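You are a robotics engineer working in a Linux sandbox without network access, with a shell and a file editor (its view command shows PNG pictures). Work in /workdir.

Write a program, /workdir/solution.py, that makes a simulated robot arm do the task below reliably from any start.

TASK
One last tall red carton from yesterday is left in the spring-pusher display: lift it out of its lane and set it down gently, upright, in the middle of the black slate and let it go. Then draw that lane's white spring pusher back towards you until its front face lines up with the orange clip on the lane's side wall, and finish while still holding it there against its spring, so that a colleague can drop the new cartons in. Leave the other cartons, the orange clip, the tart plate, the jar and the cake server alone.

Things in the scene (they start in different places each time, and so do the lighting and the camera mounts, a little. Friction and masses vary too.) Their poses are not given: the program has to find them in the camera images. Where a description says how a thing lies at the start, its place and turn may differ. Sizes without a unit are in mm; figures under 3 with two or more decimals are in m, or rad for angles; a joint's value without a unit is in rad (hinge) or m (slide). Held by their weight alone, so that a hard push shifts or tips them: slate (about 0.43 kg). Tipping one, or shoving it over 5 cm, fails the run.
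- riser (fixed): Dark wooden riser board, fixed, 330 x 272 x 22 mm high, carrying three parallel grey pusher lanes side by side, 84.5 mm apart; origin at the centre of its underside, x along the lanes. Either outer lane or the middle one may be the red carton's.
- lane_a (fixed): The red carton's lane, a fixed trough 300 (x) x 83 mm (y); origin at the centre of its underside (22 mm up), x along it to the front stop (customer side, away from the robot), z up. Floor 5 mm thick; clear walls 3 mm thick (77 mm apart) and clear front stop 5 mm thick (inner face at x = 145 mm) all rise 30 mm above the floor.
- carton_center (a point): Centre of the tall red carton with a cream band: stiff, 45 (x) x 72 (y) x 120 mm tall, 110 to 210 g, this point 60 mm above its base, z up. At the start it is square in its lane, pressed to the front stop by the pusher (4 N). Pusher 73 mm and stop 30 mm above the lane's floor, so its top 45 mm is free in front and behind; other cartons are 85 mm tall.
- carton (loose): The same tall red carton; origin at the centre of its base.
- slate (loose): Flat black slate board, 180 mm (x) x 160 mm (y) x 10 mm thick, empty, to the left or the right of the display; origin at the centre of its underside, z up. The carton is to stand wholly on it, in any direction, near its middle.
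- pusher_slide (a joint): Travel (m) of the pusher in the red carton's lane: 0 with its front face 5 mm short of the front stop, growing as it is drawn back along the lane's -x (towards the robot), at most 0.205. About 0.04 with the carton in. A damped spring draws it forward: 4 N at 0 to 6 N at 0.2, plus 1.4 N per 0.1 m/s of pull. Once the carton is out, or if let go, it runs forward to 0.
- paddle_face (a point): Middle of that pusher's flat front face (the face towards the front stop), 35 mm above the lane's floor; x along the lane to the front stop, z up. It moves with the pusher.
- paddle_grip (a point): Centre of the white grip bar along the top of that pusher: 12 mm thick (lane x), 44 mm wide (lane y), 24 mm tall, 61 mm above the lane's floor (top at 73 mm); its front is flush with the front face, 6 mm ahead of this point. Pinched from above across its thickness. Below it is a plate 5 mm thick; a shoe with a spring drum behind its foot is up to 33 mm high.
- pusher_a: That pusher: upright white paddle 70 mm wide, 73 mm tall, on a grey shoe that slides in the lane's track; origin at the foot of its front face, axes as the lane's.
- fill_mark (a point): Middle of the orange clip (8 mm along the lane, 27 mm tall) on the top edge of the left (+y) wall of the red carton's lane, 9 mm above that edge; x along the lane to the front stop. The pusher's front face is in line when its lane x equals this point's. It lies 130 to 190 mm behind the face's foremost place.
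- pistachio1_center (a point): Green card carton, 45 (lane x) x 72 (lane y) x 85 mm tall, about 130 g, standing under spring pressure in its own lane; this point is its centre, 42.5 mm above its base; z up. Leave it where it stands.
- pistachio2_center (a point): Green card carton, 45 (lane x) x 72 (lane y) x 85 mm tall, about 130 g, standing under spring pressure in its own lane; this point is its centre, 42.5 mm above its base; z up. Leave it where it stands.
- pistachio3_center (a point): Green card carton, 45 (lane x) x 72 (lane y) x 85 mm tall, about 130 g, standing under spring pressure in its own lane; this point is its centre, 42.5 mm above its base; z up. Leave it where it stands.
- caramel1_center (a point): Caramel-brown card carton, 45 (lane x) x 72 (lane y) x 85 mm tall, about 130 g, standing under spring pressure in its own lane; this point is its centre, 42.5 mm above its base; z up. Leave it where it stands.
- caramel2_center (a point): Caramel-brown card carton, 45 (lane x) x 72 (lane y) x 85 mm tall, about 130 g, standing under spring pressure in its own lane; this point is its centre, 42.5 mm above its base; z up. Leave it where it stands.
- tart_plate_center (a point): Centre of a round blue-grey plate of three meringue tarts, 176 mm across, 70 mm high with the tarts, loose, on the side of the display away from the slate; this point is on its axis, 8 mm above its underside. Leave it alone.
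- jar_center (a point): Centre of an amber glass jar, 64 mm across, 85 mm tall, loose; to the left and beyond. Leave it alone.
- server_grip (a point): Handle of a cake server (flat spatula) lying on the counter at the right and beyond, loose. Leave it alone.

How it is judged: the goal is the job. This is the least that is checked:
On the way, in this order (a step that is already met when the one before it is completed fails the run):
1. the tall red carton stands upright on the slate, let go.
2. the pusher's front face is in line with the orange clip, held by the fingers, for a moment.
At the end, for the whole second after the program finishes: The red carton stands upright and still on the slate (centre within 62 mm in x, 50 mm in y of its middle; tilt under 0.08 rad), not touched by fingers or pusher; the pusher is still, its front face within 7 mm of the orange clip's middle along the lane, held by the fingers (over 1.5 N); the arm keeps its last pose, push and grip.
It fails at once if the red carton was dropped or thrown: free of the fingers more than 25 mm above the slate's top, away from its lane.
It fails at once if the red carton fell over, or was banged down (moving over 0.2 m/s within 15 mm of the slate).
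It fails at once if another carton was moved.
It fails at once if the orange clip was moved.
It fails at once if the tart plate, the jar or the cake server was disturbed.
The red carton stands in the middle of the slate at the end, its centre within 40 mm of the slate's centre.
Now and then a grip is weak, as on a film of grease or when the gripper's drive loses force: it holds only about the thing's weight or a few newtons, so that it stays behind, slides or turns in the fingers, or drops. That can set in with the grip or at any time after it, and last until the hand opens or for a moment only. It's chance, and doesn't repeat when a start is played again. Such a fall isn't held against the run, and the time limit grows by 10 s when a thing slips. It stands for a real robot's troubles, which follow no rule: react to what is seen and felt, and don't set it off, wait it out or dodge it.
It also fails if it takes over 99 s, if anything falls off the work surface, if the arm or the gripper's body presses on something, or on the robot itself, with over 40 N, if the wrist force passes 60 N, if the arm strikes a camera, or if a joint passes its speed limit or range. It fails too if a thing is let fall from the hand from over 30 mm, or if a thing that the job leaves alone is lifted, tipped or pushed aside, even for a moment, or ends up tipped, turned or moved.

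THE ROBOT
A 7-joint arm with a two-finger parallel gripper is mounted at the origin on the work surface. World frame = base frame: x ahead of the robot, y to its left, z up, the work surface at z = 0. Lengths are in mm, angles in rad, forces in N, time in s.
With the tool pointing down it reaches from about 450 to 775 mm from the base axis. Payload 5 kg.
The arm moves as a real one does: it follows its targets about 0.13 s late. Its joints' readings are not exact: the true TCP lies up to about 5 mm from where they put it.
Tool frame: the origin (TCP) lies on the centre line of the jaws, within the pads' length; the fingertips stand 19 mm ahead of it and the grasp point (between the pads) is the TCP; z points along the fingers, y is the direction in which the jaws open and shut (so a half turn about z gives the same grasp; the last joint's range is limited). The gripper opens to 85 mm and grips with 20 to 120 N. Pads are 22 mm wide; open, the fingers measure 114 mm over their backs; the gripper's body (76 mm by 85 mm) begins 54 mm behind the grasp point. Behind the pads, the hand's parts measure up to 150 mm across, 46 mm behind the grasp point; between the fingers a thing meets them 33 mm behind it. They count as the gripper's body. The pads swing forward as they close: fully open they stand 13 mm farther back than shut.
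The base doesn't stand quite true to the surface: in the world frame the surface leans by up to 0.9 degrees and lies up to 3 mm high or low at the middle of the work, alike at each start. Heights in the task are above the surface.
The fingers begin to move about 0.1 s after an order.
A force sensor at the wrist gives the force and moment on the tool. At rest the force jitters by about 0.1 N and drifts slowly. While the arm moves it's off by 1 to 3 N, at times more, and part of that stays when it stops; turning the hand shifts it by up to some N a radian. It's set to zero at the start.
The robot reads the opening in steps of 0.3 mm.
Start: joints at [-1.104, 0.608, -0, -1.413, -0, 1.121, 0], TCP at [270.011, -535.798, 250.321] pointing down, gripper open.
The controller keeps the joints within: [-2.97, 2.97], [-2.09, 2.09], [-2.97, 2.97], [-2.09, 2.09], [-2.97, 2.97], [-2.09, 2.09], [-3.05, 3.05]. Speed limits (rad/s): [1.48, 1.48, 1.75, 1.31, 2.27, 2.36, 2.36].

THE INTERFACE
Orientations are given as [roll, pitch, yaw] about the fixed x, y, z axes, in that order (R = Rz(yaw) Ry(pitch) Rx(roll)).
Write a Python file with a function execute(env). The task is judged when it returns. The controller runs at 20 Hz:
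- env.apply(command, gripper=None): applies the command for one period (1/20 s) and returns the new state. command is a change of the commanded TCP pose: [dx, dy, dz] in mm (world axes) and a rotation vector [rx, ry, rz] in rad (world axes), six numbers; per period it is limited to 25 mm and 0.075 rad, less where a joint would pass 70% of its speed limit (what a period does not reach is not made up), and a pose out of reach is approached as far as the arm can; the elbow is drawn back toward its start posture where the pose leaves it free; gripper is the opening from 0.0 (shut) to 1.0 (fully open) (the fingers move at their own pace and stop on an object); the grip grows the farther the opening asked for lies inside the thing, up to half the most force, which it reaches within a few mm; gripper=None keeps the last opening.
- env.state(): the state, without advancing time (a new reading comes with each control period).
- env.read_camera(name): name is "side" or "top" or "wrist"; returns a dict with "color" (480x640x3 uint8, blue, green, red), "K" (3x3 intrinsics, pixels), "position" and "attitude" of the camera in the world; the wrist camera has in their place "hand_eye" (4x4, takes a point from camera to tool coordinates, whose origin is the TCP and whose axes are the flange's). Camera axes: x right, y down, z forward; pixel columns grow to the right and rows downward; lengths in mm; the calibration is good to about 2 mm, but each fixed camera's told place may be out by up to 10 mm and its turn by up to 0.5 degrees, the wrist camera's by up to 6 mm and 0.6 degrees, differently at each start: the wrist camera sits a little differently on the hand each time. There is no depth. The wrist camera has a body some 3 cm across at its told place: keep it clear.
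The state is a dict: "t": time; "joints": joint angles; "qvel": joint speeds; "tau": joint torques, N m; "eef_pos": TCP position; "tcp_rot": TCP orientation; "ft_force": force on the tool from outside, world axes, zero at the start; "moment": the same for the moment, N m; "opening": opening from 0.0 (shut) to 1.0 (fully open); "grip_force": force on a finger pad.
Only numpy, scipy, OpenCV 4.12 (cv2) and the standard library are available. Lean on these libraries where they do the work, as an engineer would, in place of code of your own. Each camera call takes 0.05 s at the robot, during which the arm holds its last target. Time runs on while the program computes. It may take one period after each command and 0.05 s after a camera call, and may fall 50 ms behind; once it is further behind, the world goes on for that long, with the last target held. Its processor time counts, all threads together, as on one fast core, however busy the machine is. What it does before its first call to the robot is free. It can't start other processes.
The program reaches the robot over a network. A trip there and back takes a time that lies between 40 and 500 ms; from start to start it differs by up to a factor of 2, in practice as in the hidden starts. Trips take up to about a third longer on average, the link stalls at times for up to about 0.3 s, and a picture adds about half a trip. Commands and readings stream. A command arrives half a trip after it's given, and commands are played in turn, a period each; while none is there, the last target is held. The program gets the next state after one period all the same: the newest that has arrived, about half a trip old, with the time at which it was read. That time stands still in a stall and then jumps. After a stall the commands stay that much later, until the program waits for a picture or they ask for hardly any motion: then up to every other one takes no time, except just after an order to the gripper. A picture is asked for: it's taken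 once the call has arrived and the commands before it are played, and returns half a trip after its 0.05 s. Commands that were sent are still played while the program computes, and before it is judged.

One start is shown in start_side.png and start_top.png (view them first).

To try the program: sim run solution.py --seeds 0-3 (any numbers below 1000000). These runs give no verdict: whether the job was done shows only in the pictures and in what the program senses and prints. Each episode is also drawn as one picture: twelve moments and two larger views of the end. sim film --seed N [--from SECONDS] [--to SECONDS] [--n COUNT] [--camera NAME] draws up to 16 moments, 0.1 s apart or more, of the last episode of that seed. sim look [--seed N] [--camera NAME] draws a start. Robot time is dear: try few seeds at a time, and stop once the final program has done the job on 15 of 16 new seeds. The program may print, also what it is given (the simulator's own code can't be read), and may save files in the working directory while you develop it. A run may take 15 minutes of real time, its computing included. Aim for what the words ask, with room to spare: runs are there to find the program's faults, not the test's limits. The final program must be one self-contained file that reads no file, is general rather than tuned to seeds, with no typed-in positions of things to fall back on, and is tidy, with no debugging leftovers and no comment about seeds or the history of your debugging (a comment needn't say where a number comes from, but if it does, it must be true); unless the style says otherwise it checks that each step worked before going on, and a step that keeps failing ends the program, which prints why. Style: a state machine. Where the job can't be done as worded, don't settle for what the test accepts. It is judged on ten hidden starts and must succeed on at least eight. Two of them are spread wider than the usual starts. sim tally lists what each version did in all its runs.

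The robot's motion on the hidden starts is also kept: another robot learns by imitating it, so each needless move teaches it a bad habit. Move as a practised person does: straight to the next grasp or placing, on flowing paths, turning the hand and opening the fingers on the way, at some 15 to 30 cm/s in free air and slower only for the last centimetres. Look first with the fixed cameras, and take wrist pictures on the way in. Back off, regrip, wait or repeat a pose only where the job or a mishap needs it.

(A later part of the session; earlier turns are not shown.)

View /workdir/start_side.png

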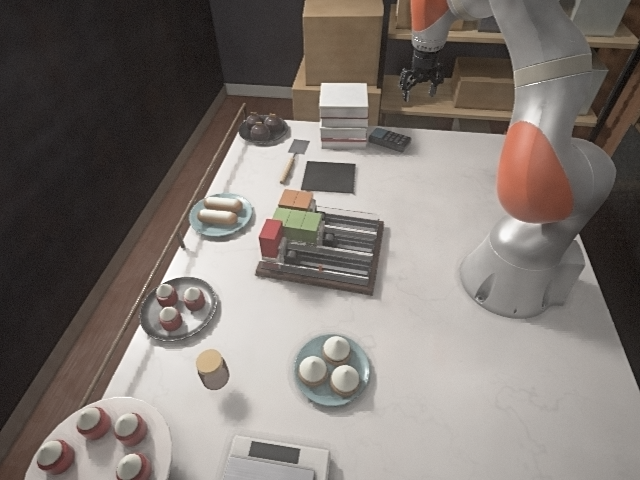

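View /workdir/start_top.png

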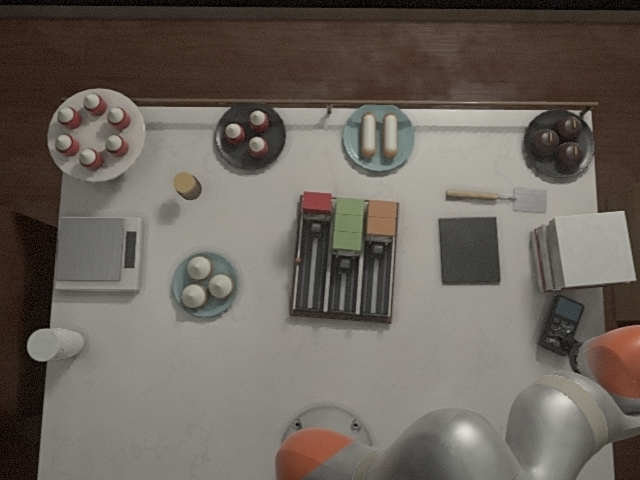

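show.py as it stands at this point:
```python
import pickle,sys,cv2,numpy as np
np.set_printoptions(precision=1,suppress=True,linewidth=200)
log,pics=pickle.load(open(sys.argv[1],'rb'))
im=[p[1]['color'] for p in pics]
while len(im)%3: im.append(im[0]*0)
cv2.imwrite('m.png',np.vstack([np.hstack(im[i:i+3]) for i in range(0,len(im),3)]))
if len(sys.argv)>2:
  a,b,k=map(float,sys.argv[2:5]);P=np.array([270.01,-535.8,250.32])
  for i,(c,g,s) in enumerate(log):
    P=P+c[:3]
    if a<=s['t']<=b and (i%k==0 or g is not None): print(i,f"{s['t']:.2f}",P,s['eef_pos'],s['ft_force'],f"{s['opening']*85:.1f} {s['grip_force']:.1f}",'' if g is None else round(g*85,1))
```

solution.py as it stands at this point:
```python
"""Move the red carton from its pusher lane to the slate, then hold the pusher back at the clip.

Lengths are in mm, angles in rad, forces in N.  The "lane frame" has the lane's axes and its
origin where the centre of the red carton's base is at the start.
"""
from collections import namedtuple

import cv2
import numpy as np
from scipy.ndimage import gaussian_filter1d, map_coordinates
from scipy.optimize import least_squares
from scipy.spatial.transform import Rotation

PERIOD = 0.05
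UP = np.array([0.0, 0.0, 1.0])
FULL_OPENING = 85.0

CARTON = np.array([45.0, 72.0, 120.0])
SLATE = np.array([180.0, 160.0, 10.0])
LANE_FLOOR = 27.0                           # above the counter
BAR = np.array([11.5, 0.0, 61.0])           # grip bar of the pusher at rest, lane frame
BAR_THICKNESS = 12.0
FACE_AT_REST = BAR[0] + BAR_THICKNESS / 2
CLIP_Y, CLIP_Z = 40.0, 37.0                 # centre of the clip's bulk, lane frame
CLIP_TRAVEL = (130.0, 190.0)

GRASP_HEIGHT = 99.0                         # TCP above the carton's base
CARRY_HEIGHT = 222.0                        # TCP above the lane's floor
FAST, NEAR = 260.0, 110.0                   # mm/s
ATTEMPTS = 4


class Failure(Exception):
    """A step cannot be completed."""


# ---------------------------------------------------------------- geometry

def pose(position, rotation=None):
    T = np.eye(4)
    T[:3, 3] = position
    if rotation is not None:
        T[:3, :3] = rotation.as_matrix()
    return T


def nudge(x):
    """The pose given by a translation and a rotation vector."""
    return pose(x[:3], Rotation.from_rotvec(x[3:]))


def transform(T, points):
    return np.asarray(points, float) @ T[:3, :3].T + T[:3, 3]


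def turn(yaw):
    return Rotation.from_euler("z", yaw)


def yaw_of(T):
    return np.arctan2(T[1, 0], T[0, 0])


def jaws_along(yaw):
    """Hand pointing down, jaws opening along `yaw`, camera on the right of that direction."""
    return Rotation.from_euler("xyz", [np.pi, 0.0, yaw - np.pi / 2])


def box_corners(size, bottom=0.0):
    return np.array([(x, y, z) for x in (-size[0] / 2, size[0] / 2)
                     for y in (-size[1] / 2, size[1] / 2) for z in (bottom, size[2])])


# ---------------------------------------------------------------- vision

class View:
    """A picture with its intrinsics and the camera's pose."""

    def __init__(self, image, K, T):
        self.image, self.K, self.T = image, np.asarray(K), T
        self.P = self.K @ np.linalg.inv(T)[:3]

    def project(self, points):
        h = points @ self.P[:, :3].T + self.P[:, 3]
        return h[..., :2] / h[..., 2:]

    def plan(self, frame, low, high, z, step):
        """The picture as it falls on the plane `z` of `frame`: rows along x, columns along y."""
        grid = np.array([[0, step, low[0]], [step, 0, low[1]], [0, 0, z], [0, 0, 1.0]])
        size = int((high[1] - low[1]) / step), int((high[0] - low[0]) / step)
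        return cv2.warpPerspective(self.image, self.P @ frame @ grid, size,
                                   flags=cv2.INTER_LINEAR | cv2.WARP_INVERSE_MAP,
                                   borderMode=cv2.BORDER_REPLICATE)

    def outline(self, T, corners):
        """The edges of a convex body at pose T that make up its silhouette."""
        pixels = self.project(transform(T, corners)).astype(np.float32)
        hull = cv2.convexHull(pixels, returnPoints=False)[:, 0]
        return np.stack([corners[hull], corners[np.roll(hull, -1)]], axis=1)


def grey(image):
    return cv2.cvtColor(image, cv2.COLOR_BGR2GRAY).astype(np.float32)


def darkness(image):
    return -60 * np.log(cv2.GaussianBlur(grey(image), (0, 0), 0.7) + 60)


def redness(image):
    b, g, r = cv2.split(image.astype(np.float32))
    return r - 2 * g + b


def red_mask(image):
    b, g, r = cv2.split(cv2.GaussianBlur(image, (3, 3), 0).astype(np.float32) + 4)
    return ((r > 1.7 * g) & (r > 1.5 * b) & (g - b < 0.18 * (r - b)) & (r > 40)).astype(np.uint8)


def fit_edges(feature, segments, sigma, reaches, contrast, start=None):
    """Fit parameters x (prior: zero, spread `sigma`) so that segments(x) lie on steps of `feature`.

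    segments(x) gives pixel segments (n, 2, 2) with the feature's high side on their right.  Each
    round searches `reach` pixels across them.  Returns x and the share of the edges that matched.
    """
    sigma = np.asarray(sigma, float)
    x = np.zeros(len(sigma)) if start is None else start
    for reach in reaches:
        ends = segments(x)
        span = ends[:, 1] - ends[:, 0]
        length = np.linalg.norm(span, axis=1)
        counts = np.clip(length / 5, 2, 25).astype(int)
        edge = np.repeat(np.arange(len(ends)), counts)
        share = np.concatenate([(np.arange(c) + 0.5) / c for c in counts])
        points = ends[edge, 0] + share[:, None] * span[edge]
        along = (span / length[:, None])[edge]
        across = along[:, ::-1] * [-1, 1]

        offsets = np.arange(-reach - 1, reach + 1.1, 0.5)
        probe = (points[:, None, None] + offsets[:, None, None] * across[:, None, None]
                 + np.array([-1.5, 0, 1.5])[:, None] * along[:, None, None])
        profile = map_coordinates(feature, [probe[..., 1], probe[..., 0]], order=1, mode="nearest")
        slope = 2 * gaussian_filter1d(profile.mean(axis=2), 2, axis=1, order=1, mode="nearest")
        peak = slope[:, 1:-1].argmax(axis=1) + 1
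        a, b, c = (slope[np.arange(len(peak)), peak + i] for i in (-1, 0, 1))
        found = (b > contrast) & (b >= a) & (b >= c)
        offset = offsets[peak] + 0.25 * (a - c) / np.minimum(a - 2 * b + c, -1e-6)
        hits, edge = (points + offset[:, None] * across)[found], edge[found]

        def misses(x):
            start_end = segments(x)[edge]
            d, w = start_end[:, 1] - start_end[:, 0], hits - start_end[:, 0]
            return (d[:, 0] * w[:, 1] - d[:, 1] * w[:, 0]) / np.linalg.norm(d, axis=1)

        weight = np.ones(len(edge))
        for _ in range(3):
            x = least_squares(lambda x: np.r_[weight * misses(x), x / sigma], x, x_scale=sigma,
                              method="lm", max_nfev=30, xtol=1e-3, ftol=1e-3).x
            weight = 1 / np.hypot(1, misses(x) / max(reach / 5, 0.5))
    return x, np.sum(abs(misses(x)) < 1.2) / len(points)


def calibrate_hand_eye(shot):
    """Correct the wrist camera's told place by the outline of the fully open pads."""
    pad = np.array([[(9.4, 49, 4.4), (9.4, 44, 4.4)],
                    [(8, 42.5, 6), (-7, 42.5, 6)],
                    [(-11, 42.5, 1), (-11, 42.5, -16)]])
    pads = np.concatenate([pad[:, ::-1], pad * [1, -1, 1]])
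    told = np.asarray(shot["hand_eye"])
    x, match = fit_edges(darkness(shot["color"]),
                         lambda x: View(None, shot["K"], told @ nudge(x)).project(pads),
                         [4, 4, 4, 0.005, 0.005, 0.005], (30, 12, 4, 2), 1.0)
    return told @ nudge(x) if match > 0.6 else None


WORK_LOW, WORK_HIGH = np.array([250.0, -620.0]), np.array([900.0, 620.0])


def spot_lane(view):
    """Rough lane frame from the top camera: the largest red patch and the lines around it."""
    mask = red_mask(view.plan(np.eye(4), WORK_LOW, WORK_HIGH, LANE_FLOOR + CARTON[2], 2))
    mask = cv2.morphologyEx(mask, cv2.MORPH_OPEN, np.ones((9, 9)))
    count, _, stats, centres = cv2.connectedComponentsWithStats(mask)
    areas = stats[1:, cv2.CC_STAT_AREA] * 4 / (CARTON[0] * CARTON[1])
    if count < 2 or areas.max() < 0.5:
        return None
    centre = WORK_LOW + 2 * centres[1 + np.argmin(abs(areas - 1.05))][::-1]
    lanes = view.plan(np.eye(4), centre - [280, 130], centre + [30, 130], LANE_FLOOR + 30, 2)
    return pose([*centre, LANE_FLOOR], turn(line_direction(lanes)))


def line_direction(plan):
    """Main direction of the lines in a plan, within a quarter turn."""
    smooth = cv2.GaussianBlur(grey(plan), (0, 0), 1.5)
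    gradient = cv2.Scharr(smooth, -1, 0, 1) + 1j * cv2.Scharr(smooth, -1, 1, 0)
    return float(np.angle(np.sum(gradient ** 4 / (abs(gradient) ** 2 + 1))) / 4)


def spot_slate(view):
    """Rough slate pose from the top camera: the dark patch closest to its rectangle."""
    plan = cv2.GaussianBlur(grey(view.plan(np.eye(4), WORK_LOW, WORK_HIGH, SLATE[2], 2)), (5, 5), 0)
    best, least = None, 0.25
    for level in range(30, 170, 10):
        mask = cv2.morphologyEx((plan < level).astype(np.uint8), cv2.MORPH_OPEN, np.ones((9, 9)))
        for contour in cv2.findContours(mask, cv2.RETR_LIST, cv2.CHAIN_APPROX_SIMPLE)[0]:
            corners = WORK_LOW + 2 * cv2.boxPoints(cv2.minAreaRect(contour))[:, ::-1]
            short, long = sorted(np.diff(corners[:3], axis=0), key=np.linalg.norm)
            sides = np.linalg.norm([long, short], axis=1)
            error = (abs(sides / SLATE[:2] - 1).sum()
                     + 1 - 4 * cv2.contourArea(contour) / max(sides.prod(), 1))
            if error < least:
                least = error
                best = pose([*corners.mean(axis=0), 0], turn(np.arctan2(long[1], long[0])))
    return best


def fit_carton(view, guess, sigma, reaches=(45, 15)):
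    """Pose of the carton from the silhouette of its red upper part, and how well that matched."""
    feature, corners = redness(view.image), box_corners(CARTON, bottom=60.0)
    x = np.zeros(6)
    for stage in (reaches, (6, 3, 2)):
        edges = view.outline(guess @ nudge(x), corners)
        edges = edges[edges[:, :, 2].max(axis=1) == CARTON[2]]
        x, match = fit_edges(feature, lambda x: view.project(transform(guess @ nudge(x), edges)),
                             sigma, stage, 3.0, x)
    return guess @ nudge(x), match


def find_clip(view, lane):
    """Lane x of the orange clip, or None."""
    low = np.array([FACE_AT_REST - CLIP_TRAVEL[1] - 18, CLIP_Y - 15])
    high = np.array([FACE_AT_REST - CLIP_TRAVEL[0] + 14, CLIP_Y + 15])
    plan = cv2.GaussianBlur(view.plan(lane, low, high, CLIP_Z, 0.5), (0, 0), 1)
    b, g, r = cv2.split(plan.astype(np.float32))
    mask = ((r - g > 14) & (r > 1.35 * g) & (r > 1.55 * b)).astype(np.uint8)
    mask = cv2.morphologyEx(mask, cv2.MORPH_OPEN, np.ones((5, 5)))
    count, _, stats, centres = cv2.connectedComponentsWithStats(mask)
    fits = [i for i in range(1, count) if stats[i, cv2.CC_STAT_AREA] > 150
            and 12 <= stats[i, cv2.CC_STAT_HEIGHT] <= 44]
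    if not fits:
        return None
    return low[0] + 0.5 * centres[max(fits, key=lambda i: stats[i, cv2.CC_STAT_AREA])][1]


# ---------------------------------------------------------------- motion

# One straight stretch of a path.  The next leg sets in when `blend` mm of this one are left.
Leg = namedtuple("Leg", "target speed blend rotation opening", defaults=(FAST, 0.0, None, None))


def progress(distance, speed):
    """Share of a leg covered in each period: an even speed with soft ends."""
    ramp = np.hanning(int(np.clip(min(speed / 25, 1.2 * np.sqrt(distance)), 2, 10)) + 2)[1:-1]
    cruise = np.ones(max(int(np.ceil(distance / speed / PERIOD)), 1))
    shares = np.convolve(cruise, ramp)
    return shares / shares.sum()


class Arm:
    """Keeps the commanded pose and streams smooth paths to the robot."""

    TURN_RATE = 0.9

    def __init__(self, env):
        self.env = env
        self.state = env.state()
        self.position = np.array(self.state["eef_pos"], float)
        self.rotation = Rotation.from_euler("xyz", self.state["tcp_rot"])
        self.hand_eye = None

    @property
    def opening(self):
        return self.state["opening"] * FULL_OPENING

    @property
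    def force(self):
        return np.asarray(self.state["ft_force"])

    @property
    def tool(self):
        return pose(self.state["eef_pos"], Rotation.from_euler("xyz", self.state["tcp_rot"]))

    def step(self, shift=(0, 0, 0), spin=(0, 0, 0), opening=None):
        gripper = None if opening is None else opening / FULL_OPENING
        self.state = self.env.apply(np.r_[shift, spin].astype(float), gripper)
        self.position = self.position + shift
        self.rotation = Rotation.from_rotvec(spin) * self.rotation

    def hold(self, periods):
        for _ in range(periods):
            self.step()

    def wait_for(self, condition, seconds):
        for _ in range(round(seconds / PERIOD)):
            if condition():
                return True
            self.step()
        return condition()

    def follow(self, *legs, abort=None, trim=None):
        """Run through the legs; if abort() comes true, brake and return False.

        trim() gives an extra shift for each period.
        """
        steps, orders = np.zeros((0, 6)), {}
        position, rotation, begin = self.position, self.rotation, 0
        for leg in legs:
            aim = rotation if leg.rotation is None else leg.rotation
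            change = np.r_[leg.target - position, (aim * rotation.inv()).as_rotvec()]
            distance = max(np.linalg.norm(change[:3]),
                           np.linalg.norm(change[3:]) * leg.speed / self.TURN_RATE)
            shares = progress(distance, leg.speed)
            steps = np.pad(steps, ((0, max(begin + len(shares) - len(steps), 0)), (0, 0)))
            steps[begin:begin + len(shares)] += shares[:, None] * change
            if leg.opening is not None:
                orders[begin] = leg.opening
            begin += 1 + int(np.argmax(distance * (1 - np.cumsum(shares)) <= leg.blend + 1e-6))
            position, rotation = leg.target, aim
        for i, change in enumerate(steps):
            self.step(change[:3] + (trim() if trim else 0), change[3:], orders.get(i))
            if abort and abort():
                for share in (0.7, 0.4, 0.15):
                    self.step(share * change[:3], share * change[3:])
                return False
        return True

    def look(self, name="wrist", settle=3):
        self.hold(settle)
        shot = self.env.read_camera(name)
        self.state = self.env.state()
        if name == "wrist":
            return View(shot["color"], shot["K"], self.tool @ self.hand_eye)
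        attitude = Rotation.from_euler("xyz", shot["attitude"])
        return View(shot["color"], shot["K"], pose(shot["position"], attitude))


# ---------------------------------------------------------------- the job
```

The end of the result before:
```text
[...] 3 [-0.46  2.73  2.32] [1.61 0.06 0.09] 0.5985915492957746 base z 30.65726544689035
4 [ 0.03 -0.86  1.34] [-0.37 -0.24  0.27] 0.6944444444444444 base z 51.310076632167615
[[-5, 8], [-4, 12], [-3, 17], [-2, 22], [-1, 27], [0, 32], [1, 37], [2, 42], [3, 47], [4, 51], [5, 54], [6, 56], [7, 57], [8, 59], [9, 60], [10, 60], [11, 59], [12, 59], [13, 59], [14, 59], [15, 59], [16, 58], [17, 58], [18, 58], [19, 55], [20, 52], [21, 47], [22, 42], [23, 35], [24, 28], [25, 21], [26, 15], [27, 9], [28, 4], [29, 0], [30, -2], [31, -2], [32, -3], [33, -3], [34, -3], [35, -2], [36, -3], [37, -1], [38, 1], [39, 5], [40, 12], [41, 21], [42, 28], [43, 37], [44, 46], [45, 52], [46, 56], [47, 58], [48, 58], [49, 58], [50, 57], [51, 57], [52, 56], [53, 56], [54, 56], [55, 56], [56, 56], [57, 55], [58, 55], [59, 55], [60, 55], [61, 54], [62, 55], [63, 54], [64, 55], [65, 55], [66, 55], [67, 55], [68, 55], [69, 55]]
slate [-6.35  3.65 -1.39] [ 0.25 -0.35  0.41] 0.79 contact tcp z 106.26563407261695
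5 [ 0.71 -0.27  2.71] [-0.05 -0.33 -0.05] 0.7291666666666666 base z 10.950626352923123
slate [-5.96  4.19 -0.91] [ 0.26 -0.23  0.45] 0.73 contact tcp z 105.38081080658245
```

```bash
cd /workdir; python3 - <<'E'
s=open('lib.py').read()
a=s.index('def fit_carton'); b=s.index('# ---------------------------------------------------------------- motion')
s=s[:a]+'''def fit_carton(view, guess, sigma, reaches=(45, 15)):
    """Pose of the carton from the silhouette of its red upper part, and how well that matched."""
    feature, corners = redness(view.image), box_corners(CARTON, bottom=ABOVE_BAND)
    x = np.zeros(6)
    for stage in (reaches, (6, 3, 2)):
        edges = view.outline(guess @ nudge(x), corners)
        edges = edges[edges[:, :, 2].max(axis=1) == CARTON[2]]
        x, match = fit_edges(feature, lambda x: view.project(transform(guess @ nudge(x), edges)),
                             sigma, stage, 3.0, x)
    return guess @ nudge(x), match


def fit_slate(view, guess):
    """Pose of the slate from its silhouette, and how well that matched."""
    edges = view.outline(guess, box_corners(SLATE))
    x, match = fit_edges(darkness(view.image),
                         lambda x: view.project(transform(guess @ nudge(x), edges)),
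                         [10, 10, 5, 0.008, 0.008, 0.03], (30, 10, 4, 2), 1.5)
    return guess @ nudge(x), match


def find_clip(view, lane):
    """Lane x of the orange clip, or None: what stands out in colour along the left wall."""
    low = np.array([FACE_AT_REST - CLIP_TRAVEL[1] - 20, CLIP_Y - 15])
    high = np.array([FACE_AT_REST - CLIP_TRAVEL[0] + 20, CLIP_Y + 15])
    b, g, r = cv2.split(view.plan(lane, low, high, CLIP_Z, 0.5).astype(np.float32))
    orange = cv2.GaussianBlur(np.maximum(r - g, 0) / (r + g + b + 90), (0, 0), 1.5)
    orange -= np.median(orange, axis=0)
    if orange.max() < 0.06:
        return None
    _, labels = cv2.connectedComponents((orange > 0.4 * orange.max()).astype(np.uint8))
    rows = np.nonzero(labels == labels.flat[orange.argmax()])[0]
    if len(rows) < 150 or not 12 <= np.ptp(rows) <= 48:
        return None
    return low[0] + 0.5 * rows.mean()


'''+s[b:]
s=s.replace("SLATE = np","ABOVE_BAND = 48.0                           # the carton is plain red from this height up\nSLATE = np",1)
open('lib.py','w').write(s)
E
cat > t3.py <<'E'
from lib import *
import pickle,glob,time
np.set_printoptions(precision=2,suppress=True)
for f in sorted(glob.glob('data/run*')):
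    log,pics=pickle.load(open(f,'rb'))
    H=calibrate_hand_eye(pics[1][1]);c=pics[0][1]
    t=time.process_time()
    top=View(c['color'],c['K'],pose(c['position'],Rotation.from_euler('xyz',c['attitude'])));sl=spot_slate(top);l0=spot_lane(top);print(time.process_time()-t)
    for k in (2,3,4,5):
        _,w,s,_=pics[k];tool=pose(s['eef_pos'],Rotation.from_euler('xyz',s['tcp_rot']));v=View(w['color'],w['K'],tool@H)
        if k==2:
            T,q=fit_carton(v,l0,[20,20,5,.008,.008,.02]);print(T[:3,3],q,find_clip(v,pose(T[:3,3],turn(yaw_of(T)))));continue
        G=tool@np.linalg.inv(pose([0,0,99],jaws_along(0)))
        for d in ([0]*6,[0,0,-15,0,0,0],[0,15,0,.15,0,0]):
            T,q=fit_carton(v,G@nudge(np.array(d,float)),[1,15,15,.2,.005,.005]);D=np.linalg.inv(G)@T
            print(k,D[:3,3],np.degrees(Rotation.from_matrix(D[:3,:3]).as_rotvec()),q)
E
python3 t3.py
```

```text
0.04317808600000017
[669.71 128.01  27.73] 0.9855072463768116 -130.45945945945945
3 [-0.02  0.08  1.56] [-0.   -0.13  0.3 ] 0.6403508771929824
3 [-0.02  0.06  1.56] [-0.01 -0.13  0.3 ] 0.6403508771929824
3 [-0.02  0.1   1.57] [ 0.01 -0.12  0.3 ] 0.6403508771929824
4 [0.1  0.15 1.43] [ 0.07 -0.18  0.29] 0.6578947368421053
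4 [0.1  0.15 1.43] [ 0.07 -0.18  0.29] 0.6578947368421053
4 [0.09 0.18 1.44] [ 0.09 -0.18  0.29] 0.6578947368421053
5 [ 0.71 -0.33  2.82] [-0.09 -0.24  0.13] 0.7017543859649122
5 [ 0.71 -0.33  2.81] [-0.09 -0.25  0.13] 0.7017543859649122
5 [ 0.7  -0.29  2.82] [-0.07 -0.24  0.13] 0.7017543859649122
0.03772124199999993
[ 553.41 -147.74   28.09] 0.9285714285714286 -133.31558295964126
3 [-0.27  0.36  1.81] [ 0.28 -0.04  0.06] 0.6371681415929203
3 [-0.27  0.36  1.81] [ 0.28 -0.04  0.06] 0.6371681415929203
3 [-0.28  0.39  1.82] [ 0.29 -0.03  0.06] 0.6371681415929203
4 [-0.12 -0.16  1.58] [ 0.06 -0.13  0.12] 0.6460176991150443
4 [-0.12 -0.16  1.58] [ 0.06 -0.13  0.12] 0.6460176991150443
4 [-0.12 -0.14  1.59] [ 0.07 -0.12  0.12] 0.6460176991150443
5 [0.45 0.19 2.85] [ 0.21 -0.19  0.01] 0.7192982456140351
5 [0.45 0.18 2.84] [ 0.2  -0.19  0.01] 0.7192982456140351
5 [0.44 0.21 2.85] [ 0.22 -0.19  0.01] 0.7192982456140351
```

```bash
cd /workdir; cat > job.py <<'E'

class Job:
    """The state machine: each state is a method that returns the next state, or None at the end."""

    def __init__(self, env):
        self.arm = Arm(env)
        self.setbacks = Counter()
        self.lane = self.slate = self.carton = None     # poses in the world
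        self.clip = None                                # lane x

    def run(self):
        state = self.survey
        while state:
            state = state()

    def retry(self, state, reason):
        self.setbacks[reason] += 1
        if self.setbacks[reason] >= ATTEMPTS:
            raise Failure(f"{reason} ({ATTEMPTS} times)")
        print(f"{self.arm.state['t']:.1f} s: {reason}; next: {state.__name__}")
        return state

    def in_lane(self, x, y, z):
        return transform(self.lane, [x, y, z])

    def carton_lost(self):
        return self.arm.opening < CARTON[0] - 5

    def survey(self):
        arm = self.arm
        top = arm.look("top", settle=0)
        self.lane, self.slate = spot_lane(top), spot_slate(top)
        if self.lane is None or self.slate is None:
            return self.retry(self.survey, "the top camera does not show the carton and the slate")
        arm.hand_eye = calibrate_hand_eye(arm.env.read_camera("wrist"))
        if arm.hand_eye is None:
            return self.retry(self.survey, "the wrist camera does not show the pads")
        return self.measure_lane

    def measure_lane(self):
        """On the way in, one wrist picture gives the carton, the lane's direction and the clip."""
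        arm, rough = self.arm, self.lane
        arm.follow(Leg(self.in_lane(-35, 12, 190), rotation=jaws_along(yaw_of(rough))))
        view = arm.look()
        carton, match = fit_carton(view, rough, [20, 20, 5, 0.008, 0.008, 0.02])
        if match < 0.6:
            return self.retry(self.measure_lane, "the carton is not clear in the wrist picture")
        yaw = yaw_of(carton) + line_direction(view.plan(carton, [-180, -30], [-85, 30], 5, 0.5))
        self.carton = self.lane = pose(carton[:3, 3], turn(yaw))
        self.slate[:2, 3] += (self.lane - rough)[:2, 3]     # the top camera's error is common to both
        self.clip = find_clip(view, self.lane)
        print('DBG lane',self.lane[:3,3],(self.lane - rough)[:3, 3],match,yaw-yaw_of(rough),yaw-yaw_of(carton),self.clip)
        if self.clip is None:
            return self.retry(self.measure_lane, "the clip is not clear in the wrist picture")
        return self.grasp_carton

    def grasp_carton(self):
        arm = self.arm
        grasp = transform(self.carton, [-SPRING_SIDE, 0, GRASP_HEIGHT])
        arm.follow(Leg(grasp + 55 * UP, FAST, 20, jaws_along(yaw_of(self.carton)), CARTON[0] + 27),
                   Leg(grasp, NEAR))
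        if not arm.pinch(CARTON[0], FIRM):
            return self.retry(self.find_carton, "the fingers did not close on the carton")
        return self.carry

    def carry(self):
        arm = self.arm
        height = self.lane[2, 3] + CARRY_HEIGHT
        hover = self.slate[:3, 3] + (SLATE[2] + GRASP_HEIGHT + 45) * UP
        if not arm.follow(Leg(np.r_[arm.position[:2], height], 180, 25),
                          Leg(np.r_[hover[:2], height], FAST, 60),
                          Leg(hover), abort=self.carton_lost):
            return self.retry(self.find_carton, "the carton slipped out of the fingers")
        return self.set_down

    def set_down(self):
        """See how the carton hangs over the slate, then lower it until it is felt to stand."""
        arm = self.arm
        view = arm.look()
        if self.carton_lost():
            return self.retry(self.find_carton, "the carton slipped out of the fingers")
        tool, free = arm.tool, arm.force[2]
        held = tool @ np.linalg.inv(pose(GRASP_HEIGHT * UP, jaws_along(0)))
        carton, match = fit_carton(view, held, [1, 15, 15, 0.2, 0.005, 0.005])
        slate, slate_match = fit_slate(view, self.slate)
        print('DBG held',(np.linalg.inv(held)@carton)[:3,3],match,'slate',(slate-self.slate)[:3,3],slate_match)
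        if match < 0.4 or slate_match < 0.4:
            return self.retry(self.set_down, "the carton or the slate is not clear in the wrist picture")
        self.slate = pose(slate[:3, 3], turn(yaw_of(slate)))
        self.carton = pose(transform(self.slate, SLATE[2] * UP), turn(yaw_of(carton)))
        placed = self.carton @ np.linalg.inv(carton) @ tool
        touch = placed[:3, 3] + TOUCH_BIAS * UP
        print('DBG touch',touch)

        def standing():
            return arm.force[2] - free > 3.0

        arm.follow(Leg(touch + 4 * UP, NEAR, 0.5, Rotation.from_matrix(placed[:3, :3])),
                   Leg(touch - 0.4 * UP, 15, opening=CARTON[0] - LIGHT))
        for _ in range(10):
            arm.wait_for(lambda: standing() or arm.arrived(), 1.5)
            if self.carton_lost():
                return self.retry(self.find_carton, "the carton slipped out of the fingers")
            if standing():
                print('DBG felt',arm.state['eef_pos'],arm.position,arm.force[2]-free,arm.state['grip_force'])
                return self.release
            arm.follow(Leg(arm.position - 1.0 * UP, 10))
        raise Failure("the slate was not felt under the carton")

    def release(self):
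        arm = self.arm
        arm.step(opening=CARTON[0] + 27)
        carton, match = fit_carton(arm.look(settle=5), self.carton, [10, 10, 5, 0.1, 0.1, 0.1])
        print('DBG released',(carton-self.carton)[:3,3],np.arccos(carton[2,2]),match,arm.opening)
        if not arm.wait_for(lambda: arm.opening > CARTON[0] + 15, 1.5):
            return self.retry(self.release, "the fingers did not open")
        return self.grip_pusher

    def grip_pusher(self):
        arm = self.arm
        grip = self.in_lane(BAR[0] - SPRING_SIDE, 0, BAR[2] + 5)
        height = max(grip[2] + 75, self.carton[2, 3] + CARTON[2] + 45)
        arm.follow(Leg(np.r_[arm.position[:2], height], FAST, 20),
                   Leg(np.r_[grip[:2], height], FAST, 20, jaws_along(yaw_of(self.lane)), BAR_THICKNESS + 24),
                   Leg(grip, NEAR))
        if not arm.pinch(BAR_THICKNESS, LIGHT):
            raise Failure("the fingers did not close on the pusher")
        return self.draw_pusher

    def draw_pusher(self):
        arm = self.arm
        goal = self.in_lane(self.clip - BAR_THICKNESS / 2, 0, BAR[2] + 5)
        arm.follow(Leg(goal, NEAR))
        arm.hold(14)
        print('DBG end',arm.state['eef_pos']-goal,arm.force,arm.opening,arm.state['grip_force'],np.hypot(*goal[:2]))
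        return None

    def find_carton(self):
        self.arm.hold(20)
        for n in ('wrist','top','side'): self.arm.look(n)
        raise Failure("lost")


def execute(env):
    try:
        Job(env).run()
    except Failure as failure:
        print(f"Stopped: {failure}")
E
python3 - <<'E'
s=open('lib.py').read()
s=s.replace("import namedtuple","import Counter, namedtuple")
s=s.replace("ATTEMPTS = 4","""FIRM, LIGHT = 6.0, 0.45                     # how far inside a thing the opening is ordered
SPRING_SIDE = 1.0                           # grasps err towards the spring, which yields
TOUCH_BIAS = 2.5                            # the carton meets the slate this much sooner than seen
ATTEMPTS = 4""")
s=s.replace('''    def follow(self''','''    def arrived(self):
        return np.linalg.norm(self.state["eef_pos"] - self.position) < 0.15

    def pinch(self, width, squeeze):
        """Close on a thing; tell whether the fingers stopped on something of that width."""
        self.step(opening=width - squeeze)
        return self.wait_for(lambda: abs(self.opening - width) < 2 and self.state["grip_force"] > 1.5, 2)

    def follow(self''')
open('lib.py','w').write(s)
E
cat lib.py job.py wrap.py > probe.py; sim run probe.py --seeds 2-5
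```

```text
seed 2: ran (20.14 s, 0.05 s of it while the program computed)
  peaks (forces smoothed over 0.04 s; joint_speed as a share of its limit): {'wrist_N': 22.25, 'joint_speed': 0.31}
  printed:
    DBG lane [ 582.69 -186.45   29.12] [-4.45  1.74  2.12] 1.0 0.009003316087347224 0.00130573904607445 -125.69680851063829
    DBG held [-0.27  0.09  0.68] 0.6403508771929824 slate [-6.77  2.94 -1.31] 0.7788461538461539
    DBG touch [578.96 324.3  109.51]
    DBG felt [578.9  324.25 109.3 ] [578.96 324.3  109.11] 4.8381367651180005 16.388494670391083
    DBG released [ 0.58 -0.28  2.27] 0.00256244335685545 0.7256637168141593 72.12857142857143
    DBG end [ 0.24  0.09 -0.33] [  5.46  -0.88 -20.63] 11.824355971896955 10.46851135790348 492.9788588627089
    /workdir/data/run_320_22_1592.pk
seed 3: ran (19.41 s, 0.05 s of it while the program computed)
  peaks (forces smoothed over 0.04 s; joint_speed as a share of its limit): {'wrist_N': 22.45, 'joint_speed': 0.33}
  printed:
    DBG lane [ 553.41 -147.74   28.09] [ 6.43 11.55  1.09] 0.9285714285714286 -0.003502549936232214 -0.0026994349900633097 -133.44206974128235
    DBG held [-0.11 -0.14  1.52] 0.6371681415929203 slate [-6.36  2.6  -1.49] 0.63
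    DBG touch [528.27 260.29 108.48]
    DBG felt [528.27 260.25 108.44] [528.27 260.29 108.08] 8.922693963120803 16.30773425102234
    DBG released [0.17 0.   2.65] 0.004951868796409166 0.7345132743362832 72.12857142857143
    DBG end [ 0.34 -0.48 -0.14] [  5.85  -9.76 -19.58] 11.824355971896955 11.10240027308464 438.3884888635355
    /workdir/data/run_332_5_1592.pk
seed 4: ran (13.47 s, 0.12 s of it while the program computed)
  peaks (forces smoothed over 0.04 s; joint_speed as a share of its limit): {'wrist_N': 6.58, 'joint_speed': 0.5}
  printed:
    DBG lane [659.42 -16.87  27.66] [16.61  4.33  0.66] 0.8970588235294118 0.006409572450619537 0.0027726790867745876 -151.63144963144964
    DBG held [ -0.64 -33.38  -0.41] 0.336 slate [-5.32 -5.45 -0.34] 0.8
    9.9 s: the carton or the slate is not clear in the wrist picture; next: set_down
    DBG held [ -0.62 -33.09  -0.54] 0.328 slate [-5.43 -5.38  0.37] 0.8
    10.6 s: the carton or the slate is not clear in the wrist picture; next: set_down
    DBG held [ -0.62 -33.2   -0.48] 0.328 slate [-5.47 -5.43  0.36] 0.8
    11.3 s: the carton or the slate is not clear in the wrist picture; next: set_down
    DBG held [ -0.62 -33.13  -0.52] 0.344 slate [-5.48 -5.44  0.36] 0.8
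    Stopped: the carton or the slate is not clear in the wrist picture (4 times)
    /workdir/data/run_307_-7_1584.pk
seed 5: ran (13.67 s, 0.16 s of it while the program computed)
  peaks (forces smoothed over 0.04 s; joint_speed as a share of its limit): {'wrist_N': 9.45, 'joint_speed': 0.38}
  printed:
    DBG lane [578.87 121.49  27.09] [5.99 7.78 0.09] 0.9242424242424242 0.009672039138078667 0.0013822048204019666 -118.31832797427653
    DBG held [ -0.72 -36.29  -0.11] 0.328 slate [-7.32  0.51 -2.12] 0.79
    10.1 s: the carton or the slate is not clear in the wrist picture; next: set_down
    DBG held [ -0.75 -36.42  -0.11] 0.328 slate [-7.4   0.47 -1.84] 0.8
    10.8 s: the carton or the slate is not clear in the wrist picture; next: set_down
    DBG held [ -0.74 -36.64   0.06] 0.352 slate [-7.41  0.46 -1.83] 0.79
    11.5 s: the carton or the slate is not clear in the wrist picture; next: set_down
    DBG held [ -0.66 -36.64   0.1 ] 0.32 slate [-7.41  0.46 -1.83] 0.79
    Stopped: the carton or the slate is not clear in the wrist picture (4 times)
    /workdir/data/run_317_17_1573.pk
seed 2 drawn, picture: /workdir/pics/film_14_2.png
seed 3 drawn, picture: /workdir/pics/film_14_3.png
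seed 4 drawn, picture: /workdir/pics/film_14_4.png
seed 5 drawn, picture: /workdir/pics/film_14_5.png
4 run
```

```bash
cd /workdir; python3 show.py data/run_307_-7_1584.pk
```

View /workdir/m.png

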